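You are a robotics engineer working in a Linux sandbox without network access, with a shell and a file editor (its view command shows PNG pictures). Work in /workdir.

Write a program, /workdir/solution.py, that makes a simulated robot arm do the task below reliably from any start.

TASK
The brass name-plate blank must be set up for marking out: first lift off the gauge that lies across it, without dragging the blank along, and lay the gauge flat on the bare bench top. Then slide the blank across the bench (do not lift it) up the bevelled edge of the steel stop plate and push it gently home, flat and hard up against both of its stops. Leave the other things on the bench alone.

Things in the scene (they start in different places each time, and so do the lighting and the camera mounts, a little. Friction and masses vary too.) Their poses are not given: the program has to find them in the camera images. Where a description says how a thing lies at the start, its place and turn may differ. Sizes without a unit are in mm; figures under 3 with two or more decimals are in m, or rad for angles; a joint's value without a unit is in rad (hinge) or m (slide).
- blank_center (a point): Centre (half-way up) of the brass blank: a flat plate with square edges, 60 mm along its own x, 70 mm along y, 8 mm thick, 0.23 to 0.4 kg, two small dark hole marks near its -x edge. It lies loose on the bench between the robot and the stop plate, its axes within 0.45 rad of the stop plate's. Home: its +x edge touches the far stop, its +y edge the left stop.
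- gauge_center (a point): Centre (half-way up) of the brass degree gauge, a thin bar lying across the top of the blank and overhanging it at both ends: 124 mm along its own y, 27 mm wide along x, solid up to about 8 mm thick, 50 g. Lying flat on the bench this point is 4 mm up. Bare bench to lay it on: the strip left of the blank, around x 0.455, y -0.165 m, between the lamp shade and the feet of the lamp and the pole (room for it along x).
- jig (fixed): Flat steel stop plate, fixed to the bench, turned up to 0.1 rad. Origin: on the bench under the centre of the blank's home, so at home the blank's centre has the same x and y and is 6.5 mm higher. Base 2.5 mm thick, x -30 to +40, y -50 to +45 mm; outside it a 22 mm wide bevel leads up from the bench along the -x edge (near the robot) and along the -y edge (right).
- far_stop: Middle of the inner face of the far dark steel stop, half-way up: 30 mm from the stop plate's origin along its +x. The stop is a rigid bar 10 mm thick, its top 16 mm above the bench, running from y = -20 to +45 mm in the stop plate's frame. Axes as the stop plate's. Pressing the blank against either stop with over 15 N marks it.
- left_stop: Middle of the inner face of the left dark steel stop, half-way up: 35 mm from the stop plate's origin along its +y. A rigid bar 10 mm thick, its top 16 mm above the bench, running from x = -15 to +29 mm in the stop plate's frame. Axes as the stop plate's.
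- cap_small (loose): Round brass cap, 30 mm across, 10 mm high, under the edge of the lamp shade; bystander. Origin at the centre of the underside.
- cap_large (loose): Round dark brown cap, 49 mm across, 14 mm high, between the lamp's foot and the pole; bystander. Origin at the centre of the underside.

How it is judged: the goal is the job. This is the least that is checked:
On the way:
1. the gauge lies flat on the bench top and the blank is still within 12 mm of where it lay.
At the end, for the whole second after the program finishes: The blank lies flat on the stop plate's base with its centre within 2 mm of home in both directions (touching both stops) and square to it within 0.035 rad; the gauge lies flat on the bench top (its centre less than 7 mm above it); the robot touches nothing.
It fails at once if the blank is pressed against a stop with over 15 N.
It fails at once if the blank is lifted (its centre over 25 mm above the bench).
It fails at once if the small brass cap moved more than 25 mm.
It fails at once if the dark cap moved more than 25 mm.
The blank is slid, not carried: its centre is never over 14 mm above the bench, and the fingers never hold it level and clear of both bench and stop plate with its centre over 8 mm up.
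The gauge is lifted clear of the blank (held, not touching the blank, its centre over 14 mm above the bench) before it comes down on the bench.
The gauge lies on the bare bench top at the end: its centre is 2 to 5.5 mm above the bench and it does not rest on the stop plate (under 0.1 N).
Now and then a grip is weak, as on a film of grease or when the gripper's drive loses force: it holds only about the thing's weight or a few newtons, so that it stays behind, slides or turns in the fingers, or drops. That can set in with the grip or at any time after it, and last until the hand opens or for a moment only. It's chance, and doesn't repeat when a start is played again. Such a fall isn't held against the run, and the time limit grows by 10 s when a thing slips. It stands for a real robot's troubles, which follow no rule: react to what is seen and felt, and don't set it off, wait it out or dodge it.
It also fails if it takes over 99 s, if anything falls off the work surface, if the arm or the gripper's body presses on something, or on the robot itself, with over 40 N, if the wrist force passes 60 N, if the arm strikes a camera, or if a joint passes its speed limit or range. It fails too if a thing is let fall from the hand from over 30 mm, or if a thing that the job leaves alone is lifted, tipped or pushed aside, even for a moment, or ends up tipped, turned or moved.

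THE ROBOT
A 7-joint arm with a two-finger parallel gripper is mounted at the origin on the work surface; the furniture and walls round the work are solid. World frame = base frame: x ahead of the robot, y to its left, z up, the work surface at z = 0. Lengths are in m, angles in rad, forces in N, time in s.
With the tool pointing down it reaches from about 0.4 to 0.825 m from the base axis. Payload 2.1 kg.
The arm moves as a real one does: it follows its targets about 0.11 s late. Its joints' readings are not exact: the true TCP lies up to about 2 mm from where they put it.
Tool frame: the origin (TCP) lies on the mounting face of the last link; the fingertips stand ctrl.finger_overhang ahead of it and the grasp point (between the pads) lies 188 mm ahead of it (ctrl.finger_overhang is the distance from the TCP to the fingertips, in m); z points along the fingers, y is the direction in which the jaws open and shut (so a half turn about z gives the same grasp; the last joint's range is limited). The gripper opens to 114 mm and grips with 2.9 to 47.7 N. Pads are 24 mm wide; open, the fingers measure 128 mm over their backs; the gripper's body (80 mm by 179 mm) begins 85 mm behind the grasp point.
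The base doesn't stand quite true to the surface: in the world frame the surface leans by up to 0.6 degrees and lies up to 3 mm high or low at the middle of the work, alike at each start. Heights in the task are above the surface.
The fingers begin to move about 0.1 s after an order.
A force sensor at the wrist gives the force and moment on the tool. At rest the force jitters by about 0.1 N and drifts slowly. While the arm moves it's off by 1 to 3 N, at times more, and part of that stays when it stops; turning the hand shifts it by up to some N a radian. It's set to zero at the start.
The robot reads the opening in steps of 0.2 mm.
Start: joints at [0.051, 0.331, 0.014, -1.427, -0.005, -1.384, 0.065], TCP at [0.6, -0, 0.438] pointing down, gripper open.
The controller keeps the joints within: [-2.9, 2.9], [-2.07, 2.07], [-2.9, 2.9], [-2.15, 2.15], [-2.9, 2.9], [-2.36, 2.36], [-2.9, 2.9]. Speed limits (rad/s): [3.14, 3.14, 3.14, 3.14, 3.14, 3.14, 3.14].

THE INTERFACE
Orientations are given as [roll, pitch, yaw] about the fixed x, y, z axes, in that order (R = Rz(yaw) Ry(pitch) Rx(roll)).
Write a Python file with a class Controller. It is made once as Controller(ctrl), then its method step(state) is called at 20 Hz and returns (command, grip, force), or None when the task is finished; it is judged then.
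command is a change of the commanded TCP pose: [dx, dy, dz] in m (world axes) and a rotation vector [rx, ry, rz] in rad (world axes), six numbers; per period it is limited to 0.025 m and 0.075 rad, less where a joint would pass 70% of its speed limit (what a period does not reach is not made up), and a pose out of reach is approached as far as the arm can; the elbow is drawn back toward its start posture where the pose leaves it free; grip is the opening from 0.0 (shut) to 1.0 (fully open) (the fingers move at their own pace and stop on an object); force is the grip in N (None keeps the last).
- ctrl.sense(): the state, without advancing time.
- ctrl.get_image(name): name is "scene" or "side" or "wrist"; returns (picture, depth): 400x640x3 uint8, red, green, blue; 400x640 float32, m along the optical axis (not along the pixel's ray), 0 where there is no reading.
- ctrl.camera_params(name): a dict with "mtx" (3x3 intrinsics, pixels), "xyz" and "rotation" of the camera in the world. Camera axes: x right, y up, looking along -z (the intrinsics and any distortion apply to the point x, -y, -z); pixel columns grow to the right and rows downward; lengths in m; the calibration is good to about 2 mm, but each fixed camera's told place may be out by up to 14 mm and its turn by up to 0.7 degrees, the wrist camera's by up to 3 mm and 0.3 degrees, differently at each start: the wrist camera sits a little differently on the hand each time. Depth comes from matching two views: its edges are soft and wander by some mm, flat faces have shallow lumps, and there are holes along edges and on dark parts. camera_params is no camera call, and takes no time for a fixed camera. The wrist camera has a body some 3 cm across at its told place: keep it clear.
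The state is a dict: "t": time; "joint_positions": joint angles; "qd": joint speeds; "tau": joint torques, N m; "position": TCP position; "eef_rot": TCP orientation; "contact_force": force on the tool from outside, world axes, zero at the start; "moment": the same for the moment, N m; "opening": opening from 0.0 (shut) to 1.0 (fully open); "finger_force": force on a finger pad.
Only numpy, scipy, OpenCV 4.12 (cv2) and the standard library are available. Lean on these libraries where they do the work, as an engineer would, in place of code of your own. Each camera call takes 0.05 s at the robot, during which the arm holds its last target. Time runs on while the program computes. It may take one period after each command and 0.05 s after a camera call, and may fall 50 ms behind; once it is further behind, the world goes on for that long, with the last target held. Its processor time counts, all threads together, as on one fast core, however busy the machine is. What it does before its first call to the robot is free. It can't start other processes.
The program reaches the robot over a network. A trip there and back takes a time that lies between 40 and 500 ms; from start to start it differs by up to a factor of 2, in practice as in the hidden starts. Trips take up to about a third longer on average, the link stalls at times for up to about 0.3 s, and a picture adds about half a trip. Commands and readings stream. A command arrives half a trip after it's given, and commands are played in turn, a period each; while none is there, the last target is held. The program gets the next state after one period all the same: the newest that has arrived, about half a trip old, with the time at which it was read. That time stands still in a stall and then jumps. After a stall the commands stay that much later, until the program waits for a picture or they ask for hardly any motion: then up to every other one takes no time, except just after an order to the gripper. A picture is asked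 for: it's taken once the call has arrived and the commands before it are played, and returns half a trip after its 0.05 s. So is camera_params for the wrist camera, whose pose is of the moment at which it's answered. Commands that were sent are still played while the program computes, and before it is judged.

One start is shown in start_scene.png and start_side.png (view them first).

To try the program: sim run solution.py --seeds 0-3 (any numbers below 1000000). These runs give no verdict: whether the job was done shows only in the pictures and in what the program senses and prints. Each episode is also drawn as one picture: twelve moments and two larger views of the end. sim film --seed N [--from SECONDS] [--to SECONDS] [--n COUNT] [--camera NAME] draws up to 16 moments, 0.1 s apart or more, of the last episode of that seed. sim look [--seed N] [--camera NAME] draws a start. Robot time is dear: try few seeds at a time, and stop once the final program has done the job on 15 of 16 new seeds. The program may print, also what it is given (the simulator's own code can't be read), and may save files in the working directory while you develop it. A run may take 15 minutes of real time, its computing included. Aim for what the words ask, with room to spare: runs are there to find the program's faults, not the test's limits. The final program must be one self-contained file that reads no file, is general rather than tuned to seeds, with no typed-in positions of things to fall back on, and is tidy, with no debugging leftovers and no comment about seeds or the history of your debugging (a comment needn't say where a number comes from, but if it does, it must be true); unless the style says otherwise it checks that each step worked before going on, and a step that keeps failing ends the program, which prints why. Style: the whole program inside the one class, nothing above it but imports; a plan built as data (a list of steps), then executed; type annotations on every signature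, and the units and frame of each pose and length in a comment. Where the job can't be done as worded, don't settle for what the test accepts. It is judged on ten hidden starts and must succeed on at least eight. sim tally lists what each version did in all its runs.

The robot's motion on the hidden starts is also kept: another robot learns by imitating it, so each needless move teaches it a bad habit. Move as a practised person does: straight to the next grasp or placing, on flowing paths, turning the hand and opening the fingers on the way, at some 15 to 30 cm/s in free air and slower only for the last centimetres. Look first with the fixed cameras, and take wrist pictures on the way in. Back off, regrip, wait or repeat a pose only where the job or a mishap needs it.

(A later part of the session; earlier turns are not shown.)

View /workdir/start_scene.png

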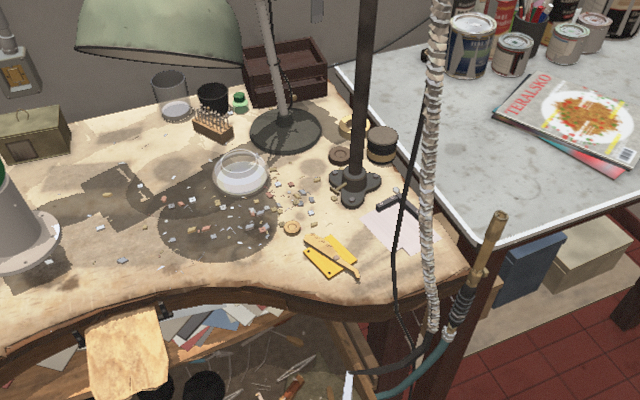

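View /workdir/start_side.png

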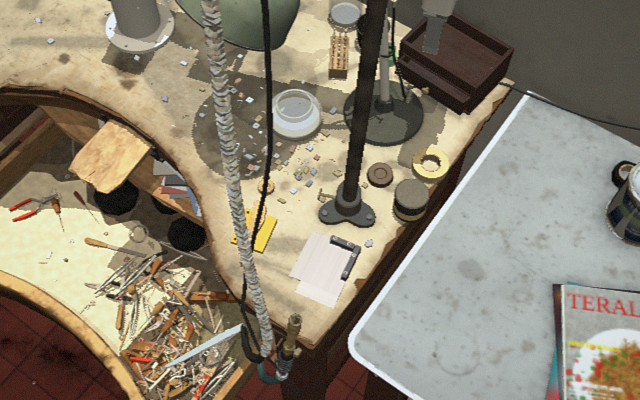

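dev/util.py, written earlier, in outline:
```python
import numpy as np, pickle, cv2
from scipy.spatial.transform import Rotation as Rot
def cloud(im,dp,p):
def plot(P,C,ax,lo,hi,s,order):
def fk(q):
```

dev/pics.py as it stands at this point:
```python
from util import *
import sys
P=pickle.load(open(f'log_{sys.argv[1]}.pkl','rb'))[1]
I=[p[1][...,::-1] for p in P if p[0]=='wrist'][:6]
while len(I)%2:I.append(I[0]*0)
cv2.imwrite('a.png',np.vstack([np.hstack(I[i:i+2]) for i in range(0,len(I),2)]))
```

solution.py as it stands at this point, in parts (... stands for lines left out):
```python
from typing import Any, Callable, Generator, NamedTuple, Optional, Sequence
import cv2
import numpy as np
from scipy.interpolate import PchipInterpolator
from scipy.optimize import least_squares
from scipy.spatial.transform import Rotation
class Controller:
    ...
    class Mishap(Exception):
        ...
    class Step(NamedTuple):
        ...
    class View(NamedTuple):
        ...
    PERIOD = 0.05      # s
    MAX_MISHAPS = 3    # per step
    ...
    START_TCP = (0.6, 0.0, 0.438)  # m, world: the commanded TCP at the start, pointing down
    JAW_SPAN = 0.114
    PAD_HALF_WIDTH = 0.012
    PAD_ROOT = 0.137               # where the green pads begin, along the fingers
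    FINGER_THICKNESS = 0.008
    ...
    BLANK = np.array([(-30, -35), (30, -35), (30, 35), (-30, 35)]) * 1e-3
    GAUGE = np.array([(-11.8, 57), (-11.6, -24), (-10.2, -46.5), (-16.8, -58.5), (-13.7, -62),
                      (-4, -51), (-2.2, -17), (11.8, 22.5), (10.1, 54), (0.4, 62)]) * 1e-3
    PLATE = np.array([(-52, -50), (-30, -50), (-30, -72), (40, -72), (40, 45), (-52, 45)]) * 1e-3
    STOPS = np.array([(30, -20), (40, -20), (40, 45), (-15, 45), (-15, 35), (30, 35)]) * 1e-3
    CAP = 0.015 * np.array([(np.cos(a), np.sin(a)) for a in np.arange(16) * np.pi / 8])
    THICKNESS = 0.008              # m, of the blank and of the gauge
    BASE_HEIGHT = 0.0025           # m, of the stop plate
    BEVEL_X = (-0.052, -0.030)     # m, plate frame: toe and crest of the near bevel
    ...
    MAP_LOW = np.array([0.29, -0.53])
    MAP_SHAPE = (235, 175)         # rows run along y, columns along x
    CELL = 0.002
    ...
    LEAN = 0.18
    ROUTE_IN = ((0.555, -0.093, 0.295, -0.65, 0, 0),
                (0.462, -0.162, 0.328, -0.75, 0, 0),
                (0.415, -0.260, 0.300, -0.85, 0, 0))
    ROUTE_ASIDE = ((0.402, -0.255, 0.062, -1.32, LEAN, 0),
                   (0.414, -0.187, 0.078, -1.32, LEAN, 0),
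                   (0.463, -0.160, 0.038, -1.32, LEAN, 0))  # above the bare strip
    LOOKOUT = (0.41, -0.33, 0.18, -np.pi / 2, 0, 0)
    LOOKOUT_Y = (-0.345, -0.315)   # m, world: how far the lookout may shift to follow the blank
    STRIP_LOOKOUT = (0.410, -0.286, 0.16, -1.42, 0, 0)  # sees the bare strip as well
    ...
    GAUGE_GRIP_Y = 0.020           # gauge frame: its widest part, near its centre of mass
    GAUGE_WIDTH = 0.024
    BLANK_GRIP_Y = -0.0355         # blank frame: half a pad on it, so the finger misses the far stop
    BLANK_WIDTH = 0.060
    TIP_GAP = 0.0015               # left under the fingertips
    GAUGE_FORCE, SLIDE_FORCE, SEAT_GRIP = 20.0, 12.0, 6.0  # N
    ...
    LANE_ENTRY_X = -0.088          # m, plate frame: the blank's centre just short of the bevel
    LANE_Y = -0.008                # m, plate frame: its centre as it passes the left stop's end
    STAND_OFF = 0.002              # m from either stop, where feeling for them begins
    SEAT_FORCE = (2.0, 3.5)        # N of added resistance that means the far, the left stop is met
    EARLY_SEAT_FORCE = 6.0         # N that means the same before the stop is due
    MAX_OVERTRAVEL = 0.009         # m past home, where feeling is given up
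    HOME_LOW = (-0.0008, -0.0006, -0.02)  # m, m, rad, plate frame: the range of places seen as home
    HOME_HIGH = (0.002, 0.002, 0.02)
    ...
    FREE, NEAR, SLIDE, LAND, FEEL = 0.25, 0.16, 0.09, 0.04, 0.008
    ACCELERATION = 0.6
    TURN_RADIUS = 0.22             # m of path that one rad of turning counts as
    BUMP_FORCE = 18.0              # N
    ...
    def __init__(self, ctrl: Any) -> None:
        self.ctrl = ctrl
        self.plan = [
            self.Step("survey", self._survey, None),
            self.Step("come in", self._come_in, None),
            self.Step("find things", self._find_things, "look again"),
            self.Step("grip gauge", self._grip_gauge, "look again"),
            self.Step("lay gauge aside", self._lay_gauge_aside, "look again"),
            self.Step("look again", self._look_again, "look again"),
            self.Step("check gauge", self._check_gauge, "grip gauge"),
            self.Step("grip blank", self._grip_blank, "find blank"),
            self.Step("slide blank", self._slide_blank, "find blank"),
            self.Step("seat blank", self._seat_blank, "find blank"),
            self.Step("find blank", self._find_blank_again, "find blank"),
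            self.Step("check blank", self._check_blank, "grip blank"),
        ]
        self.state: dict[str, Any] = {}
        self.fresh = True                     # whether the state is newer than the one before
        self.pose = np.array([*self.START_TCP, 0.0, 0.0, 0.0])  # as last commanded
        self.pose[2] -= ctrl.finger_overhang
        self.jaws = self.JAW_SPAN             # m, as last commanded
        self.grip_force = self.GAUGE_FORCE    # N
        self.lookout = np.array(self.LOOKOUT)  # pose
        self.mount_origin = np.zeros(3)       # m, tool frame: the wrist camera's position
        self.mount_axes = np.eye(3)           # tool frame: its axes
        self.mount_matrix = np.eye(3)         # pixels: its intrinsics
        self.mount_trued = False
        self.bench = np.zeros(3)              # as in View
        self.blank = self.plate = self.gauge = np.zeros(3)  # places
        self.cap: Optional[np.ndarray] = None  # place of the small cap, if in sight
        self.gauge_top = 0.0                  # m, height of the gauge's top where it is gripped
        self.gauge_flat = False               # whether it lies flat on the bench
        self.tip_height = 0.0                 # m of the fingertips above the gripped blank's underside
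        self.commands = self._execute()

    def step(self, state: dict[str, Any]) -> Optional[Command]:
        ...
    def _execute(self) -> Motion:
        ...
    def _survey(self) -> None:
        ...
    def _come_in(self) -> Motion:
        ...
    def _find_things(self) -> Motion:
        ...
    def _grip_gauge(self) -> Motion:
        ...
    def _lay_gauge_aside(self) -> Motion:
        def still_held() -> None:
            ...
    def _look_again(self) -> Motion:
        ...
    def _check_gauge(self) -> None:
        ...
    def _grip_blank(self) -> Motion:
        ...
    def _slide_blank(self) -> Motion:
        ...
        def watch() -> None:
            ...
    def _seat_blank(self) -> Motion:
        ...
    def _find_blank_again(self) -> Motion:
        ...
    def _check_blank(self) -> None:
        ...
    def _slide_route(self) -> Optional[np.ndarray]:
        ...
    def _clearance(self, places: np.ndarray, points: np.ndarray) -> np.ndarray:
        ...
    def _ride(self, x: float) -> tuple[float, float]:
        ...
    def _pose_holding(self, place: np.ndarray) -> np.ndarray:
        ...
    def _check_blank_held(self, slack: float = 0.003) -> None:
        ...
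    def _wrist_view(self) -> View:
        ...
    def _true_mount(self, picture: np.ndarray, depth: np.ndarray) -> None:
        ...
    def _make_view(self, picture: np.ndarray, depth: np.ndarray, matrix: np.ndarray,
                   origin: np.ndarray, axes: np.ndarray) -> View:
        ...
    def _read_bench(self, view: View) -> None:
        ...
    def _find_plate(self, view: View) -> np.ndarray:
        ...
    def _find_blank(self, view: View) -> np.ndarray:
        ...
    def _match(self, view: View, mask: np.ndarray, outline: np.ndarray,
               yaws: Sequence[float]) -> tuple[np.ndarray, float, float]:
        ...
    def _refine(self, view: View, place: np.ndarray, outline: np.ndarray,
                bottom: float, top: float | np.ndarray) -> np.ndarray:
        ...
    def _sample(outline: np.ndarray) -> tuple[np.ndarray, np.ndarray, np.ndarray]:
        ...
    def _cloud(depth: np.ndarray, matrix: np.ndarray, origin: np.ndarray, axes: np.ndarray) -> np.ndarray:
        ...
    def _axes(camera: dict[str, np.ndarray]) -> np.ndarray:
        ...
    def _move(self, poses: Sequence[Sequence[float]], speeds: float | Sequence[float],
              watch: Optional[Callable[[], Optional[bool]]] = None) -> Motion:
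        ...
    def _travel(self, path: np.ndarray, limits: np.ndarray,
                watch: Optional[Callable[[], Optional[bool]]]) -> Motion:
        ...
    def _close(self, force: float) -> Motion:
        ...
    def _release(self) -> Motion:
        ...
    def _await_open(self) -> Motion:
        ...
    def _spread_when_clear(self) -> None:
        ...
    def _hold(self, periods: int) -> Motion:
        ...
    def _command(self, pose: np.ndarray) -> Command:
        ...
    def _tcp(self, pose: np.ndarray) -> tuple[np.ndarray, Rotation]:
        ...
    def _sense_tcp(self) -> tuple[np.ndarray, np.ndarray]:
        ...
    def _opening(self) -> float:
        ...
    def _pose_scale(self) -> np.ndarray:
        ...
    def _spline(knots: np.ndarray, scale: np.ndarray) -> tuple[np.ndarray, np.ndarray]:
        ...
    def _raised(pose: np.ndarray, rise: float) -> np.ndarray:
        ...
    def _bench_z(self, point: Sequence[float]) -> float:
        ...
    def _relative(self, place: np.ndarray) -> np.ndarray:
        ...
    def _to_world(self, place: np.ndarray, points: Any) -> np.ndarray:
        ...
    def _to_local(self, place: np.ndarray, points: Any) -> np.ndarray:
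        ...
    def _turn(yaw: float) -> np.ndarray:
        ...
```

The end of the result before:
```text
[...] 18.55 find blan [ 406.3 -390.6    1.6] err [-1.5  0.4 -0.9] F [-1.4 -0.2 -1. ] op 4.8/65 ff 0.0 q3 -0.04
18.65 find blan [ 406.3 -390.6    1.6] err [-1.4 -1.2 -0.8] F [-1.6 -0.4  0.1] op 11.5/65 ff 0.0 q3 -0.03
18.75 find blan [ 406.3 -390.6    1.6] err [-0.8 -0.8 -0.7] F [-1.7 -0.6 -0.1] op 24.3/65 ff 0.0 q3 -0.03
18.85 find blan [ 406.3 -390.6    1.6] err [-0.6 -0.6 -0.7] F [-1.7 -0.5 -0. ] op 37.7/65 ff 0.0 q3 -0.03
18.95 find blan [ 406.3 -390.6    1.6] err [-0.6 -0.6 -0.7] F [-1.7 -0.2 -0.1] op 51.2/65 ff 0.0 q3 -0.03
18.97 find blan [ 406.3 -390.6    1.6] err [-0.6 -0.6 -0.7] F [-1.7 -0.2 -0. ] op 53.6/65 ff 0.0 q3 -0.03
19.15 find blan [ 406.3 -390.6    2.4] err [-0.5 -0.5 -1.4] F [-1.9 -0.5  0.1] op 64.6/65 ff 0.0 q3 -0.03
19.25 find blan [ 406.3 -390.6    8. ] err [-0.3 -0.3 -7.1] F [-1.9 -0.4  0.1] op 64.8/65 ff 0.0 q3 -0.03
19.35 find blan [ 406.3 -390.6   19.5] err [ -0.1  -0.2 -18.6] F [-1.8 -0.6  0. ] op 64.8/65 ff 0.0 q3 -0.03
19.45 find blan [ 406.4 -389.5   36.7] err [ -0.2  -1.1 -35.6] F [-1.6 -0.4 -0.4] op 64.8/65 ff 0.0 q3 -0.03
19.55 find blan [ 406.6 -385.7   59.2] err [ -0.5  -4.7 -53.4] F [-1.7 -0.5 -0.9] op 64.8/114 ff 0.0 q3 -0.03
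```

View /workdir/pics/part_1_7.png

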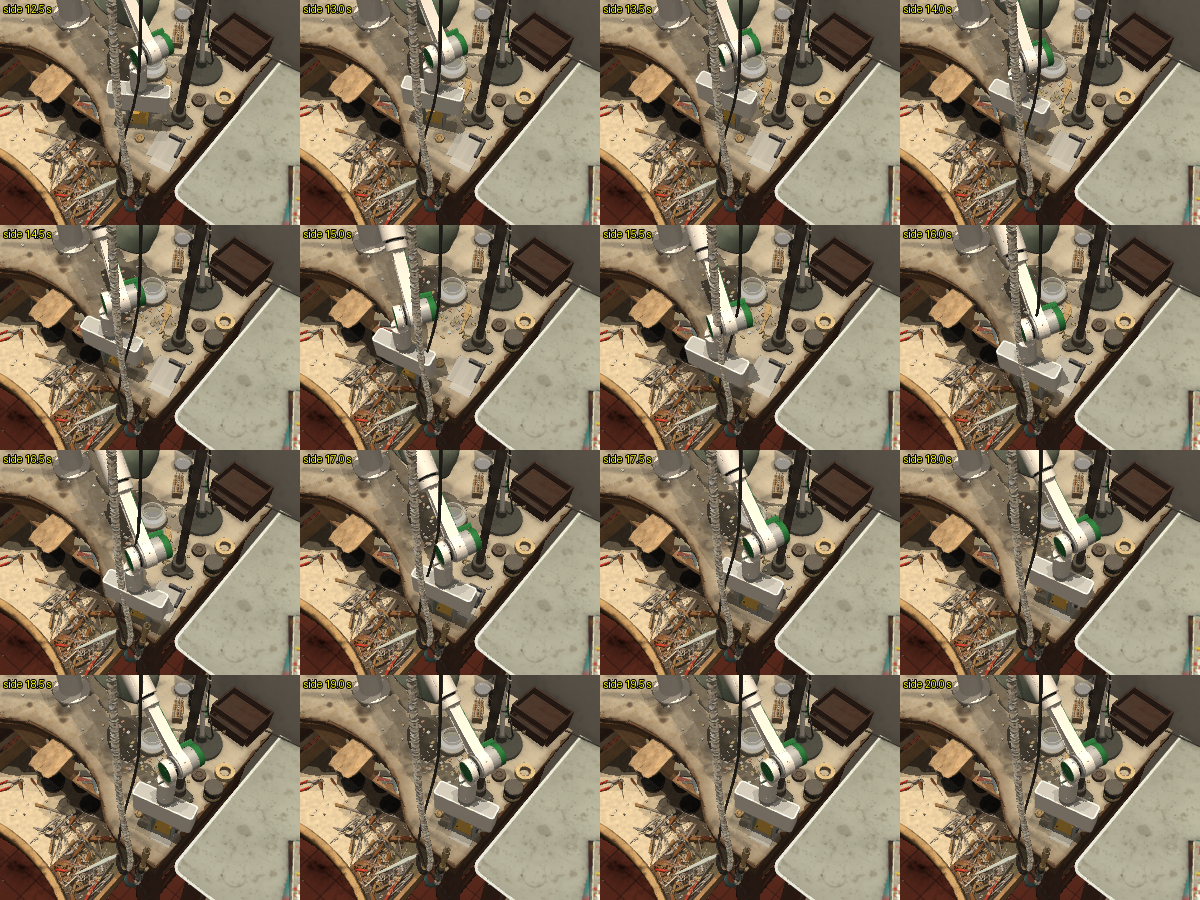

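```bash
cd /workdir/dev; cat > yaw.py <<'E'
from util import *
import sys
np.set_printoptions(suppress=True,linewidth=220,precision=1)
log,pics,notes,M=pickle.load(open(f'log_{sys.argv[1]}.pkl','rb'));k=int(sys.argv[2])
pl=[n[3] for n in notes if n[0]=='slide blank'][0];c,s=np.cos(pl[2]),np.sin(pl[2]);T=np.array([[c,-s],[s,c]])
F0=None
for st,pose,p,j,g,n in log[::k]:
    if n=='grip blank' and j>0: F0=st['contact_force'];M0=st['moment']
    if n in('slide blank','seat blank'):
        R=Rot.from_euler('xyz',st['eef_rot']);tip=st['position']+R.apply([0,0,.199]);e=(R*Rot.from_euler('ZYX',[pose[3],pose[4],np.pi+pose[5]]).inv()).as_rotvec()
        F=st['contact_force']-F0
        print('%.2f %s'%(st['t'],n[:5]),'cmd',((pose[:2]-pl[:2])@T+[0,.0355])*1e3,'tip',((tip[:2]-pl[:2])@T+[0,.0355])*1e3,'dz %.1f'%((tip[2]-pose[2])*1e3),'rot err mrad',e*1e3,'F',np.r_[F[:2]@T,F[2]],'Mz %.3f'%(st['moment']-M0)[2],'op %.1f ff %.1f'%(st['opening']*114,st['finger_force']))
E
echo S9; python yaw.py 0.4196_-0.3232 3 | head -48; echo S7; python yaw.py 0.4228_-0.2867 4 | sed -n 24,42p; echo S3; python yaw.py 0.4568_-0.4175 3 | tail -16
```

```text
S9
20.04 slide cmd [-120.8   53.4] tip [-121.7   56.6] dz 0.1 rot err mrad [-0.5 -1.1 19.9] F [ 0.1 -0.2  1.1] Mz 0.012 op 59.6 ff 12.0
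20.19 slide cmd [-117.6   46.1] tip [-121.7   56.7] dz -0.0 rot err mrad [ 1.2  1.6 68.1] F [-0.2 -0.4  6.6] Mz 0.006 op 59.6 ff 12.0
20.34 slide cmd [-113.7   38.6] tip [-119.8   54.4] dz -0.1 rot err mrad [ 7.3  6.7 78.4] F [-1.4  2.7  8.6] Mz 0.066 op 59.6 ff 12.0
20.48 slide cmd [-108.9   30.7] tip [-116.2   47.6] dz -0.1 rot err mrad [ 7.3  6.3 78.3] F [-0.9  1.7  8.9] Mz 0.070 op 59.6 ff 12.0
20.64 slide cmd [-102.8   22.3] tip [-111.5   39.5] dz -0.1 rot err mrad [ 7.2  6.3 68.4] F [-0.6  1.7  8.9] Mz 0.058 op 59.6 ff 12.0
20.79 slide cmd [-95.1  13.2] tip [-106.1   31.2] dz -0.2 rot err mrad [ 7.   6.5 54.2] F [-2.1  2.1  8.1] Mz 0.068 op 59.6 ff 12.0
20.94 slide cmd [-85.9   3.8] tip [-99.2  22.2] dz -0.2 rot err mrad [ 6.8  6.6 29.7] F [-1.2  1.   8.1] Mz 0.080 op 59.6 ff 12.0
21.09 slide cmd [-79.4  -3.4] tip [-91.8  12. ] dz -0.5 rot err mrad [ 5.9 12.3 11.3] F [-1.8  1.4  6.8] Mz 0.050 op 60.1 ff 6.0
21.24 slide cmd [-73.3  -7.6] tip [-84.1   3.6] dz -0.9 rot err mrad [ 5.3 22.3  8.7] F [-1.4  1.2  6.2] Mz 0.034 op 60.1 ff 6.0
21.39 slide cmd [-66.  -8.] tip [-79.4  -2. ] dz -2.9 rot err mrad [ 5.4 28.3  5.5] F [-1.9  0.1  0.7] Mz 0.037 op 60.1 ff 6.0
21.54 slide cmd [-58.6  -8. ] tip [-72.2  -7. ] dz -2.7 rot err mrad [ 2.4 20.6  0.7] F [-1.3 -0.1 -1.6] Mz 0.034 op 59.9 ff 6.0
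21.68 slide cmd [-51.  -8.] tip [-63.6  -7.3] dz -2.1 rot err mrad [ 2.6 -4.6  0.9] F [-0.9 -0.2 -1.2] Mz 0.029 op 59.9 ff 6.0
21.84 slide cmd [-43.4  -8. ] tip [-55.6  -9. ] dz -1.4 rot err mrad [  1.4 -14.   -2. ] F [-0.6  0.1 -0.5] Mz 0.067 op 59.9 ff 6.0
21.99 slide cmd [-35.8  -8. ] tip [-47.2  -8.7] dz -1.0 rot err mrad [  1.3 -15.2  -1.5] F [-1.  -0.1 -0.6] Mz 0.019 op 59.9 ff 6.0
22.14 slide cmd [-28.1  -7.6] tip [-39.1  -8.2] dz -0.7 rot err mrad [  1.  -12.5  -0.5] F [-0.7 -0.1 -1.1] Mz 0.036 op 59.9 ff 6.0
22.29 slide cmd [-20.2  -6.5] tip [-31.1  -7.8] dz -0.6 rot err mrad [ 0.2 -2.9  0. ] F [-1.3 -0.3 -1.6] Mz 0.025 op 59.9 ff 6.0
22.43 slide cmd [-12.5  -4.8] tip [-23.7  -6.9] dz -0.5 rot err mrad [-0.  -0.3  0.2] F [-0.3 -0.4 -1. ] Mz 0.019 op 59.9 ff 6.0
22.59 slide cmd [-4.8 -2.7] tip [-15.6  -5.9] dz -0.4 rot err mrad [-1.1 -0.3  0.3] F [-0.3 -0.7 -1.4] Mz 0.029 op 59.9 ff 6.0
22.74 seat  cmd [-2. -2.] tip [-6.7 -5.8] dz -0.2 rot err mrad [-5.1 -4.3 -2.6] F [-0.5 -1.7 -0.9] Mz -0.003 op 59.9 ff 6.0
22.89 seat  cmd [-1.6 -1.6] tip [-3.2 -5.8] dz 0.1 rot err mrad [-8.1 -0.3 -0.1] F [-0.8 -2.3 -1.2] Mz 0.008 op 59.9 ff 6.0
23.04 seat  cmd [-0.4 -0.4] tip [-3.2 -5.6] dz 0.2 rot err mrad [-6.9  0.4 -6. ] F [-1.2 -3.  -1.1] Mz -0.038 op 59.9 ff 6.0
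23.19 seat  cmd [0.8 0.4] tip [-3.4 -5.5] dz 0.2 rot err mrad [-6.3  0.6 -7.2] F [-0.7 -3.5 -1.4] Mz -0.095 op 59.9 ff 6.0
23.34 seat  cmd [2.  0.8] tip [-3.1 -5.4] dz 0.4 rot err mrad [-7.3  1.7 -5.4] F [-1.9 -5.9 -1.3] Mz -0.025 op 59.9 ff 6.0
23.49 seat  cmd [2.8 0.8] tip [-2.3 -5.5] dz 0.6 rot err mrad [-7.9  1.7 -5.9] F [-1.9 -5.9 -0.8] Mz -0.025 op 59.9 ff 6.0
23.64 seat  cmd [4.  0.8] tip [-1.4 -5.4] dz 0.7 rot err mrad [-8.3  1.8 -5.8] F [-1.9 -6.4 -1. ] Mz -0.033 op 59.9 ff 6.0
23.79 seat  cmd [4.8 0.8] tip [-0.2 -5.4] dz 0.7 rot err mrad [-8.5  1.8 -5.6] F [-2.  -6.3 -1.2] Mz -0.013 op 59.9 ff 6.0
23.94 seat  cmd [6.  0.8] tip [ 0.7 -5.4] dz 0.7 rot err mrad [-8.8  1.9 -5.3] F [-2.1 -6.7 -1.1] Mz -0.034 op 59.9 ff 6.0
24.09 seat  cmd [6.8 0.8] tip [ 1.7 -5.4] dz 0.8 rot err mrad [-8.9  2.4 -5.4] F [-2.4 -6.7 -1. ] Mz -0.041 op 59.9 ff 6.0
24.24 seat  cmd [ 2.1 -0.9] tip [ 1.7 -5.4] dz 0.6 rot err mrad [-8.7  4.5 -5.2] F [-3.2 -6.4 -1. ] Mz -0.029 op 59.9 ff 6.0
24.38 seat  cmd [-1. -2.] tip [ 1.7 -5.5] dz 0.4 rot err mrad [-7.3  3.4 -5. ] F [-2.  -5.6 -0.7] Mz -0.045 op 59.9 ff 6.0
24.54 seat  cmd [-1. -2.] tip [1.5 3.8] dz -2.5 rot err mrad [10.9  6.4  3.9] F [-2.6 -0.2  0.5] Mz -0.001 op 67.0 ff 0.8
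27.17 slide cmd [-0.3 -0.5] tip [1.5 0.4] dz 0.1 rot err mrad [-0.3 -0.6 23.5] F [-0.4 -0.1  0.2] Mz 0.015 op 60.1 ff 6.0
27.32 seat  cmd [-1.2 -1.1] tip [1.2 0.4] dz 0.0 rot err mrad [-0.2 -0.4 24.8] F [-0.5  0.1  2.1] Mz 0.024 op 60.1 ff 6.0
27.47 seat  cmd [-0.8 -0.7] tip [-0.4 -0.6] dz -0.0 rot err mrad [ 0.9 -0.6 -3. ] F [1.  0.7 3. ] Mz -0.019 op 60.1 ff 6.0
27.62 seat  cmd [0.4 0.5] tip [-0.6 -0.9] dz 0.0 rot err mrad [ 0.6 -0.8 -4. ] F [0.6 1.1 3.5] Mz -0.021 op 60.1 ff 6.0
27.77 seat  cmd [1.6 1.7] tip [-0.6 -0.8] dz -0.0 rot err mrad [-0.6 -0.1 -3.1] F [0.2 0.3 2.9] Mz -0.030 op 60.1 ff 6.0
27.92 seat  cmd [2.8 2.9] tip [-0.6 -0.8] dz -0.0 rot err mrad [-1.1  0.3 -3.1] F [-0.2  0.2  4.1] Mz -0.002 op 60.1 ff 6.0
28.07 seat  cmd [3.6 4.1] tip [-0.6 -0.8] dz -0.0 rot err mrad [-3.  2. -3.] F [-1.3 -0.5  4.4] Mz 0.013 op 60.1 ff 6.0
28.22 seat  cmd [3.6 5.3] tip [-0.1 -0.6] dz 0.1 rot err mrad [-6.7  4.4  0.6] F [-1.6 -0.8  5.1] Mz 0.006 op 60.1 ff 6.0
28.37 seat  cmd [3.6 6.5] tip [1.2 0.5] dz -0.1 rot err mrad [-7.   3.   5.1] F [-1.4 -1.4  5.9] Mz 0.005 op 60.1 ff 6.0
28.52 seat  cmd [3.6 6.9] tip [1.2 0.5] dz -0.1 rot err mrad [-8.1  2.7  4.4] F [-1.3 -1.   9. ] Mz 0.035 op 60.1 ff 6.0
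28.67 seat  cmd [3.6 6.9] tip [1.2 0.5] dz -0.2 rot err mrad [-8.7  2.8  4. ] F [-1.1 -0.9  9.8] Mz 0.041 op 60.1 ff 6.0
28.82 seat  cmd [3.6 6.9] tip [1.2 0.5] dz -0.2 rot err mrad [-9.   2.8  3.9] F [-1.3 -1.1 10.3] Mz 0.049 op 60.1 ff 6.0
28.96 seat  cmd [3.6 6.9] tip [1.2 0.5] dz -0.2 rot err mrad [-9.1  2.7  3.9] F [-1.1 -0.9 10.4] Mz 0.055 op 60.1 ff 6.0
29.12 seat  cmd [3.6 6.9] tip [1.2 0.5] dz -0.2 rot err mrad [-9.   2.7  3.9] F [-1.4 -1.2 10.3] Mz 0.055 op 60.1 ff 6.0
29.27 seat  cmd [3.6 6.9] tip [1.2 0.5] dz -0.2 rot err mrad [-9.   2.8  3.6] F [-1.  -1.  10.6] Mz 0.045 op 60.1 ff 6.0
29.42 seat  cmd [3.6 6.9] tip [1.2 0.5] dz -0.2 rot err mrad [-9.   2.8  3.5] F [-1.2 -1.1 10.7] Mz 0.067 op 60.1 ff 6.0
29.56 seat  cmd [3.6 6.9] tip [1.2 0.5] dz -0.2 rot err mrad [-9.   2.8  3.5] F [-1.2 -1.1 10.3] Mz 0.065 op 60.1 ff 6.0
S7
16.84 slide cmd [-37.4 -30.8] tip [-39.7 -55.5] dz -1.9 rot err mrad [-2.6 -8.7 -0.8] F [-0.6 -0.9  0.2] Mz -0.017 op 60.1 ff 6.0
17.04 slide cmd [-33.8 -20.8] tip [-39.1 -43.7] dz -1.3 rot err mrad [-1.  -9.   0.3] F [-0.2 -1.   0.1] Mz 0.000 op 60.1 ff 6.0
17.24 slide cmd [-26.4 -13.2] tip [-37.6 -32.8] dz -0.8 rot err mrad [ -0.8 -11.    0.1] F [ 0.3 -0.9  0.4] Mz 0.026 op 60.1 ff 6.0
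17.43 slide cmd [-17.2  -7.8] tip [-34.8 -23.1] dz -0.4 rot err mrad [-0.4 -6.3 -0. ] F [-0.4 -1.4  0.4] Mz -0.000 op 60.1 ff 6.0
17.63 slide cmd [-7.3 -3.7] tip [-30.9 -13. ] dz 0.1 rot err mrad [ 3.1  3.6 -0.1] F [ 0.  -1.2 -0.2] Mz 0.002 op 60.1 ff 6.0
17.83 seat  cmd [-2. -2.] tip [-20.2  -8.1] dz 0.9 rot err mrad [0.5 0.8 0.4] F [ 0.  -0.8 -0.2] Mz 0.008 op 60.1 ff 6.0
18.03 seat  cmd [-2.  -1.2] tip [-9.9 -4.3] dz 0.1 rot err mrad [0.1 0.3 0.1] F [ 0.1 -0.9  1. ] Mz 0.002 op 60.1 ff 6.0
18.24 seat  cmd [-0.8  0.4] tip [-1.7 -1.2] dz -0.4 rot err mrad [ 0.  -0.2  1.7] F [-0.2 -0.8  0.9] Mz -0.009 op 60.1 ff 6.0
18.43 seat  cmd [0.8 2. ] tip [-1.2 -0.7] dz -0.5 rot err mrad [ 0.3 -0.2  1.2] F [-0.2 -0.4  0.8] Mz 0.001 op 60.1 ff 6.0
18.64 seat  cmd [2.4 3.6] tip [-1.2 -0.8] dz -0.5 rot err mrad [ 0.1  0.2 -1.3] F [-0.5 -0.5  0.5] Mz 0.009 op 60.1 ff 6.0
18.84 seat  cmd [4.  4.8] tip [-0.1  0.5] dz -0.6 rot err mrad [-0.5  0.2 -1.6] F [ 0.3 -0.8  0.8] Mz 0.011 op 60.1 ff 6.0
19.03 seat  cmd [5.6 6.4] tip [1.  2.6] dz -0.6 rot err mrad [-0.4  1.4 -0.8] F [-1.1 -1.2 -0.4] Mz -0.005 op 60.1 ff 6.0
19.23 seat  cmd [6.8 8. ] tip [1.  2.7] dz -0.5 rot err mrad [-3.7  5.2 -1.7] F [-1.9 -1.1 -0.2] Mz -0.008 op 60.1 ff 6.2
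19.43 seat  cmd [6.8 8.4] tip [1.  2.7] dz -0.6 rot err mrad [-3.5  6.1 -0.5] F [-3.  -0.9 -0.2] Mz 0.034 op 60.1 ff 6.0
19.63 seat  cmd [6.8 8.4] tip [1.1 2.9] dz -0.6 rot err mrad [-4.1  7.9 -3.6] F [-5.6 -2.6 -0. ] Mz 0.001 op 60.1 ff 6.8
19.83 seat  cmd [6.8 8.8] tip [1.1 2.9] dz -0.6 rot err mrad [-4.5  8.2 -4.8] F [-6.2 -2.7  0.1] Mz -0.007 op 60.1 ff 7.0
20.03 seat  cmd [6.8 8.8] tip [1.1 3. ] dz -0.6 rot err mrad [-4.8  8.7 -5.3] F [-6.2 -2.9  0. ] Mz -0.008 op 60.1 ff 7.0
20.23 seat  cmd [6.8 8.8] tip [1.1 3. ] dz -0.6 rot err mrad [-5.   8.9 -5.5] F [-6.5 -2.8  0.1] Mz -0.001 op 60.1 ff 7.1
20.43 seat  cmd [6.8 8.8] tip [1.1 3. ] dz -0.6 rot err mrad [-5.2  9.2 -6. ] F [-6.5 -3.2 -0.1] Mz -0.006 op 60.1 ff 7.1
S3
15.45 slide cmd [-38.8  -5. ] tip [-50.7  -4.4] dz -1.1 rot err mrad [  1.1 -19.7   0.3] F [-1.8  0.1  4.5] Mz 0.045 op 60.1 ff 6.0
15.60 slide cmd [-31.2  -4.9] tip [-43.1  -4.1] dz -0.8 rot err mrad [  1.8 -19.4   0.1] F [-1.5  0.7  4.3] Mz 0.032 op 60.1 ff 6.0
15.75 slide cmd [-23.3  -4.5] tip [-35.8  -4.5] dz -0.5 rot err mrad [ 0.9 -9.7  0.3] F [-1.2  0.1  5. ] Mz 0.034 op 60.1 ff 6.0
15.90 slide cmd [-15.4  -3.7] tip [-28.7  -5. ] dz -0.4 rot err mrad [-0.8 -0.7  0.9] F [-1.9  0.3  4.8] Mz 0.037 op 60.1 ff 6.0
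16.05 slide cmd [-7.5 -2.7] tip [-21.2  -4.9] dz -0.4 rot err mrad [-1.5  0.9  0.6] F [-1.8 -0.2  4.1] Mz 0.027 op 60.1 ff 6.0
16.20 slide cmd [-2. -2.] tip [-13.3  -3.9] dz -0.4 rot err mrad [-1.   0.7  0.2] F [-1.3 -0.   5. ] Mz 0.040 op 60.1 ff 6.0
16.35 seat  cmd [-2. -2.] tip [-5.4 -2.8] dz -0.4 rot err mrad [-0.7  0.4  0.3] F [-1.2 -0.4  4.9] Mz 0.027 op 60.1 ff 6.0
16.50 seat  cmd [-0.8 -0.8] tip [-2.1 -2. ] dz -0.4 rot err mrad [-0.4  0.1  0.7] F [-1.5 -0.3  5.3] Mz 0.052 op 60.1 ff 6.0
16.65 seat  cmd [0.4 0.4] tip [-2. -2.] dz -0.4 rot err mrad [-0.7  0.7  0.2] F [-1.9 -0.5  5.2] Mz 0.036 op 60.1 ff 6.0
16.80 seat  cmd [1.6 1.6] tip [-0.8 -1.2] dz -0.4 rot err mrad [-1.1  0.1 -0.4] F [-1.2 -0.7  4.2] Mz 0.048 op 60.1 ff 6.0
16.95 seat  cmd [2.8 2.8] tip [ 0.  -0.6] dz -0.4 rot err mrad [-1.8  0.2 -1.5] F [-1.3 -0.8  4.3] Mz 0.042 op 60.1 ff 6.0
17.10 seat  cmd [4. 4.] tip [ 0.1 -0.6] dz -0.4 rot err mrad [-2.9  1.2 -3.5] F [-0.8 -1.3  3.5] Mz 0.044 op 60.1 ff 6.0
17.25 seat  cmd [5.2 4.4] tip [ 0.4 -0.5] dz -0.4 rot err mrad [-4.3  2.2 -4.2] F [-1.9 -3.3  3. ] Mz 0.012 op 60.1 ff 6.0
17.40 seat  cmd [5.6 4.8] tip [ 0.5 -0.5] dz -0.4 rot err mrad [-5.   3.6 -4.4] F [-3.5 -4.7  2.5] Mz 0.015 op 60.1 ff 6.0
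17.55 seat  cmd [3.  2.1] tip [ 0.5 -0.4] dz -0.4 rot err mrad [-5.   4.5 -4.8] F [-3.9 -4.8  3. ] Mz 0.041 op 60.1 ff 6.0
17.70 seat  cmd [-1. -2.] tip [ 0.5 -0.4] dz -0.4 rot err mrad [-4.9  5.  -4.8] F [-3.9 -4.5  3.3] Mz 0.057 op 60.1 ff 6.0
```

```bash
cd /workdir; sim film --seed 9 --from 19.5 --to 24.0 --n 16 --camera wrist; sim film --seed 7 --from 11.8 --to 19.3 --n 16 --camera wrist; cd dev;  python yaw.py 0.4228_-0.2867 3 | head -34
```

View /workdir/pics/part_2_9.png

View /workdir/pics/part_3_7.png

```text
picture: /workdir/pics/part_2_9.png
picture: /workdir/pics/part_3_7.png
12.14 slide cmd [-119.    70.3] tip [-117.5   70.6] dz -0.1 rot err mrad [-0.1 -0.7  8.6] F [ 0.6 -0.2  0.7] Mz -0.013 op 59.9 ff 12.0
12.28 slide cmd [-124.   69.] tip [-117.5   70.6] dz -0.1 rot err mrad [-0.  -0.6 60.2] F [ 1.1 -0.2  0.9] Mz -0.008 op 59.9 ff 12.0
12.43 slide cmd [-129.3   67.6] tip [-117.4   70.6] dz -0.1 rot err mrad [ -0.2  -0.5 117.5] F [ 0.6 -0.3  1.9] Mz -0.023 op 59.9 ff 12.0
12.58 slide cmd [-134.7   66.2] tip [-117.6   70.6] dz -0.2 rot err mrad [ -1.2  -0.9 168. ] F [ 1.  -0.8  6.5] Mz -0.006 op 59.9 ff 12.0
12.74 slide cmd [-140.2   64.7] tip [-123.1   70.4] dz -1.9 rot err mrad [  1.9   0.9 163. ] F [1.5 0.2 0.7] Mz -0.028 op 60.1 ff 12.0
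12.88 slide cmd [-145.6   63.1] tip [-130.    68.8] dz -2.7 rot err mrad [  2.9   3.1 164.7] F [0.1 0.3 0.3] Mz -0.015 op 60.1 ff 12.1
13.04 slide cmd [-151.   61.] tip [-136.2   66.7] dz -2.0 rot err mrad [  2.1   2.7 160.2] F [ 0.6 -0.5 -1.1] Mz -0.026 op 60.1 ff 12.0
13.18 slide cmd [-154.3   57.2] tip [-140.9   64.9] dz -1.1 rot err mrad [  0.9   1.2 141.1] F [ 0.5 -0.  -1. ] Mz -0.008 op 59.9 ff 12.0
13.33 slide cmd [-154.3   45.3] tip [-146.    63.1] dz -0.6 rot err mrad [ 0.3  0.5 86. ] F [ 0.8 -1.1 -1.2] Mz -0.019 op 59.9 ff 12.0
13.48 slide cmd [-154.3   31.9] tip [-151.2   60.9] dz -0.4 rot err mrad [ 0.1  0.3 32.1] F [ 0.5 -0.6 -1.4] Mz -0.024 op 59.9 ff 12.0
13.63 slide cmd [-154.3   18.5] tip [-154.4   58.4] dz -0.2 rot err mrad [1.4 0.6 5.1] F [ 0.4  0.1 -0.9] Mz -0.010 op 59.9 ff 12.0
13.78 slide cmd [-154.3    5.1] tip [-156.6   46.3] dz 0.5 rot err mrad [1.8 2.6 6.2] F [ 0.  -0.7 -0.8] Mz 0.005 op 59.9 ff 12.0
13.93 slide cmd [-154.3   -8.3] tip [-155.5   31.7] dz 0.6 rot err mrad [0.4 0.8 2.2] F [ 0.1  0.2 -0.3] Mz -0.008 op 59.9 ff 12.0
14.08 slide cmd [-154.3  -21.7] tip [-154.6   18. ] dz 0.3 rot err mrad [-0.   0.   1.1] F [-0.1  0.2  1. ] Mz -0.013 op 59.9 ff 12.0
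14.23 slide cmd [-154.3  -35.1] tip [-154.5    4.6] dz -0.1 rot err mrad [0.1 0.2 0.5] F [-0.3  0.1  1.3] Mz -0.009 op 59.9 ff 12.0
14.38 slide cmd [-154.3  -48.5] tip [-154.4   -8.8] dz -0.2 rot err mrad [0.1 0.2 0.3] F [0.4 0.5 0.5] Mz -0.013 op 59.9 ff 12.0
14.53 slide cmd [-153.2  -61.4] tip [-154.3  -22.2] dz -0.3 rot err mrad [0.  0.1 0.1] F [0.1 0.2 0.5] Mz -0.015 op 59.9 ff 12.0
14.68 slide cmd [-142.9  -69.7] tip [-154.3  -35.6] dz -0.3 rot err mrad [-0.   0.1  0.1] F [-0.1  0.2  0.9] Mz 0.003 op 59.9 ff 12.0
14.84 slide cmd [-129.6  -70.2] tip [-154.3  -49.8] dz -0.3 rot err mrad [-0.1  0.1  0.1] F [0.9 0.1 0.8] Mz -0.018 op 59.9 ff 12.0
14.98 slide cmd [-116.2  -70.2] tip [-153.2  -62.2] dz -0.4 rot err mrad [ 0.1  0.8 -1.9] F [-0.5 -0.7  1.5] Mz -0.008 op 59.9 ff 12.0
15.13 slide cmd [-102.8  -70.2] tip [-144.6  -71.3] dz -0.4 rot err mrad [-1.1  1.3 -3.2] F [-0.4 -0.9  1.2] Mz 0.026 op 59.9 ff 12.0
15.22 slide cmd [-89.4 -70.2] tip [-137.1  -72.1] dz -0.4 rot err mrad [-0.7  0.5 -3.5] F [ 0.1 -0.6  0.7] Mz 0.002 op 59.9 ff 12.0
15.43 slide cmd [-79.1 -70.2] tip [-116.4  -71. ] dz -0.6 rot err mrad [ 0.2  5.5 -1.2] F [-0.5  0.4  0.6] Mz 0.009 op 59.9 ff 12.0
15.59 slide cmd [-71.7 -70.2] tip [-101.7  -70.3] dz -1.0 rot err mrad [ 0.9 19.5 -0.1] F [-1.5 -0.8  0.6] Mz 0.018 op 59.9 ff 12.0
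15.73 slide cmd [-64.3 -70.2] tip [-88.8 -70.1] dz -1.4 rot err mrad [ 1.5 33.3  0.4] F [ 0.3 -1.3 -0.3] Mz 0.009 op 60.1 ff 6.0
15.88 slide cmd [-56.8 -70.2] tip [-78.1 -69. ] dz -1.8 rot err mrad [ 1.4 31.6  3.3] F [-0.4 -0.3  0.4] Mz -0.005 op 60.1 ff 6.0
16.03 slide cmd [-49.1 -70.2] tip [-70.4 -68.4] dz -1.9 rot err mrad [0.7 7.7 3.7] F [-1.  -0.2  0.8] Mz 0.029 op 60.1 ff 6.0
16.18 slide cmd [-44.2 -64.9] tip [-63.8 -69.4] dz -1.7 rot err mrad [ -0.3 -13.4   1.3] F [-0.3 -0.2  0. ] Mz 0.024 op 60.1 ff 6.0
16.33 slide cmd [-42.3 -57.1] tip [-57.3 -71.3] dz -1.3 rot err mrad [ -1.1 -19.3  -2.7] F [-0.9 -0.9 -0.6] Mz 0.019 op 60.1 ff 6.0
16.49 slide cmd [-40.9 -49.2] tip [-49.4 -71.4] dz -0.9 rot err mrad [ -1.3 -11.7  -3. ] F [ 0.2 -1.2  0.4] Mz 0.002 op 60.1 ff 6.0
16.63 slide cmd [-39.5 -41.3] tip [-43.8 -66.3] dz -0.7 rot err mrad [-2.5 -9.4 -1.9] F [ 0.3 -0.8  0.4] Mz -0.002 op 59.9 ff 6.0
16.78 slide cmd [-38.  -33.4] tip [-40.  -59.1] dz -1.8 rot err mrad [-3.4 -9.4 -0.6] F [ 0.2 -1.1  0.3] Mz 0.013 op 60.1 ff 6.0
16.93 slide cmd [-35.9 -25.7] tip [-39.6 -49.7] dz -1.8 rot err mrad [-1.2 -8.  -0.8] F [-0.2 -0.8  0.2] Mz -0.014 op 60.1 ff 6.0
17.09 slide cmd [-32.3 -18.7] tip [-38.9 -40.9] dz -1.1 rot err mrad [ -1.  -10.3   0.2] F [ 0.4 -0.8  0.2] Mz -0.011 op 60.1 ff 6.0
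Exception ignored on flushing sys.stdout:
BrokenPipeError: [Errno 32] Broken pipe
```

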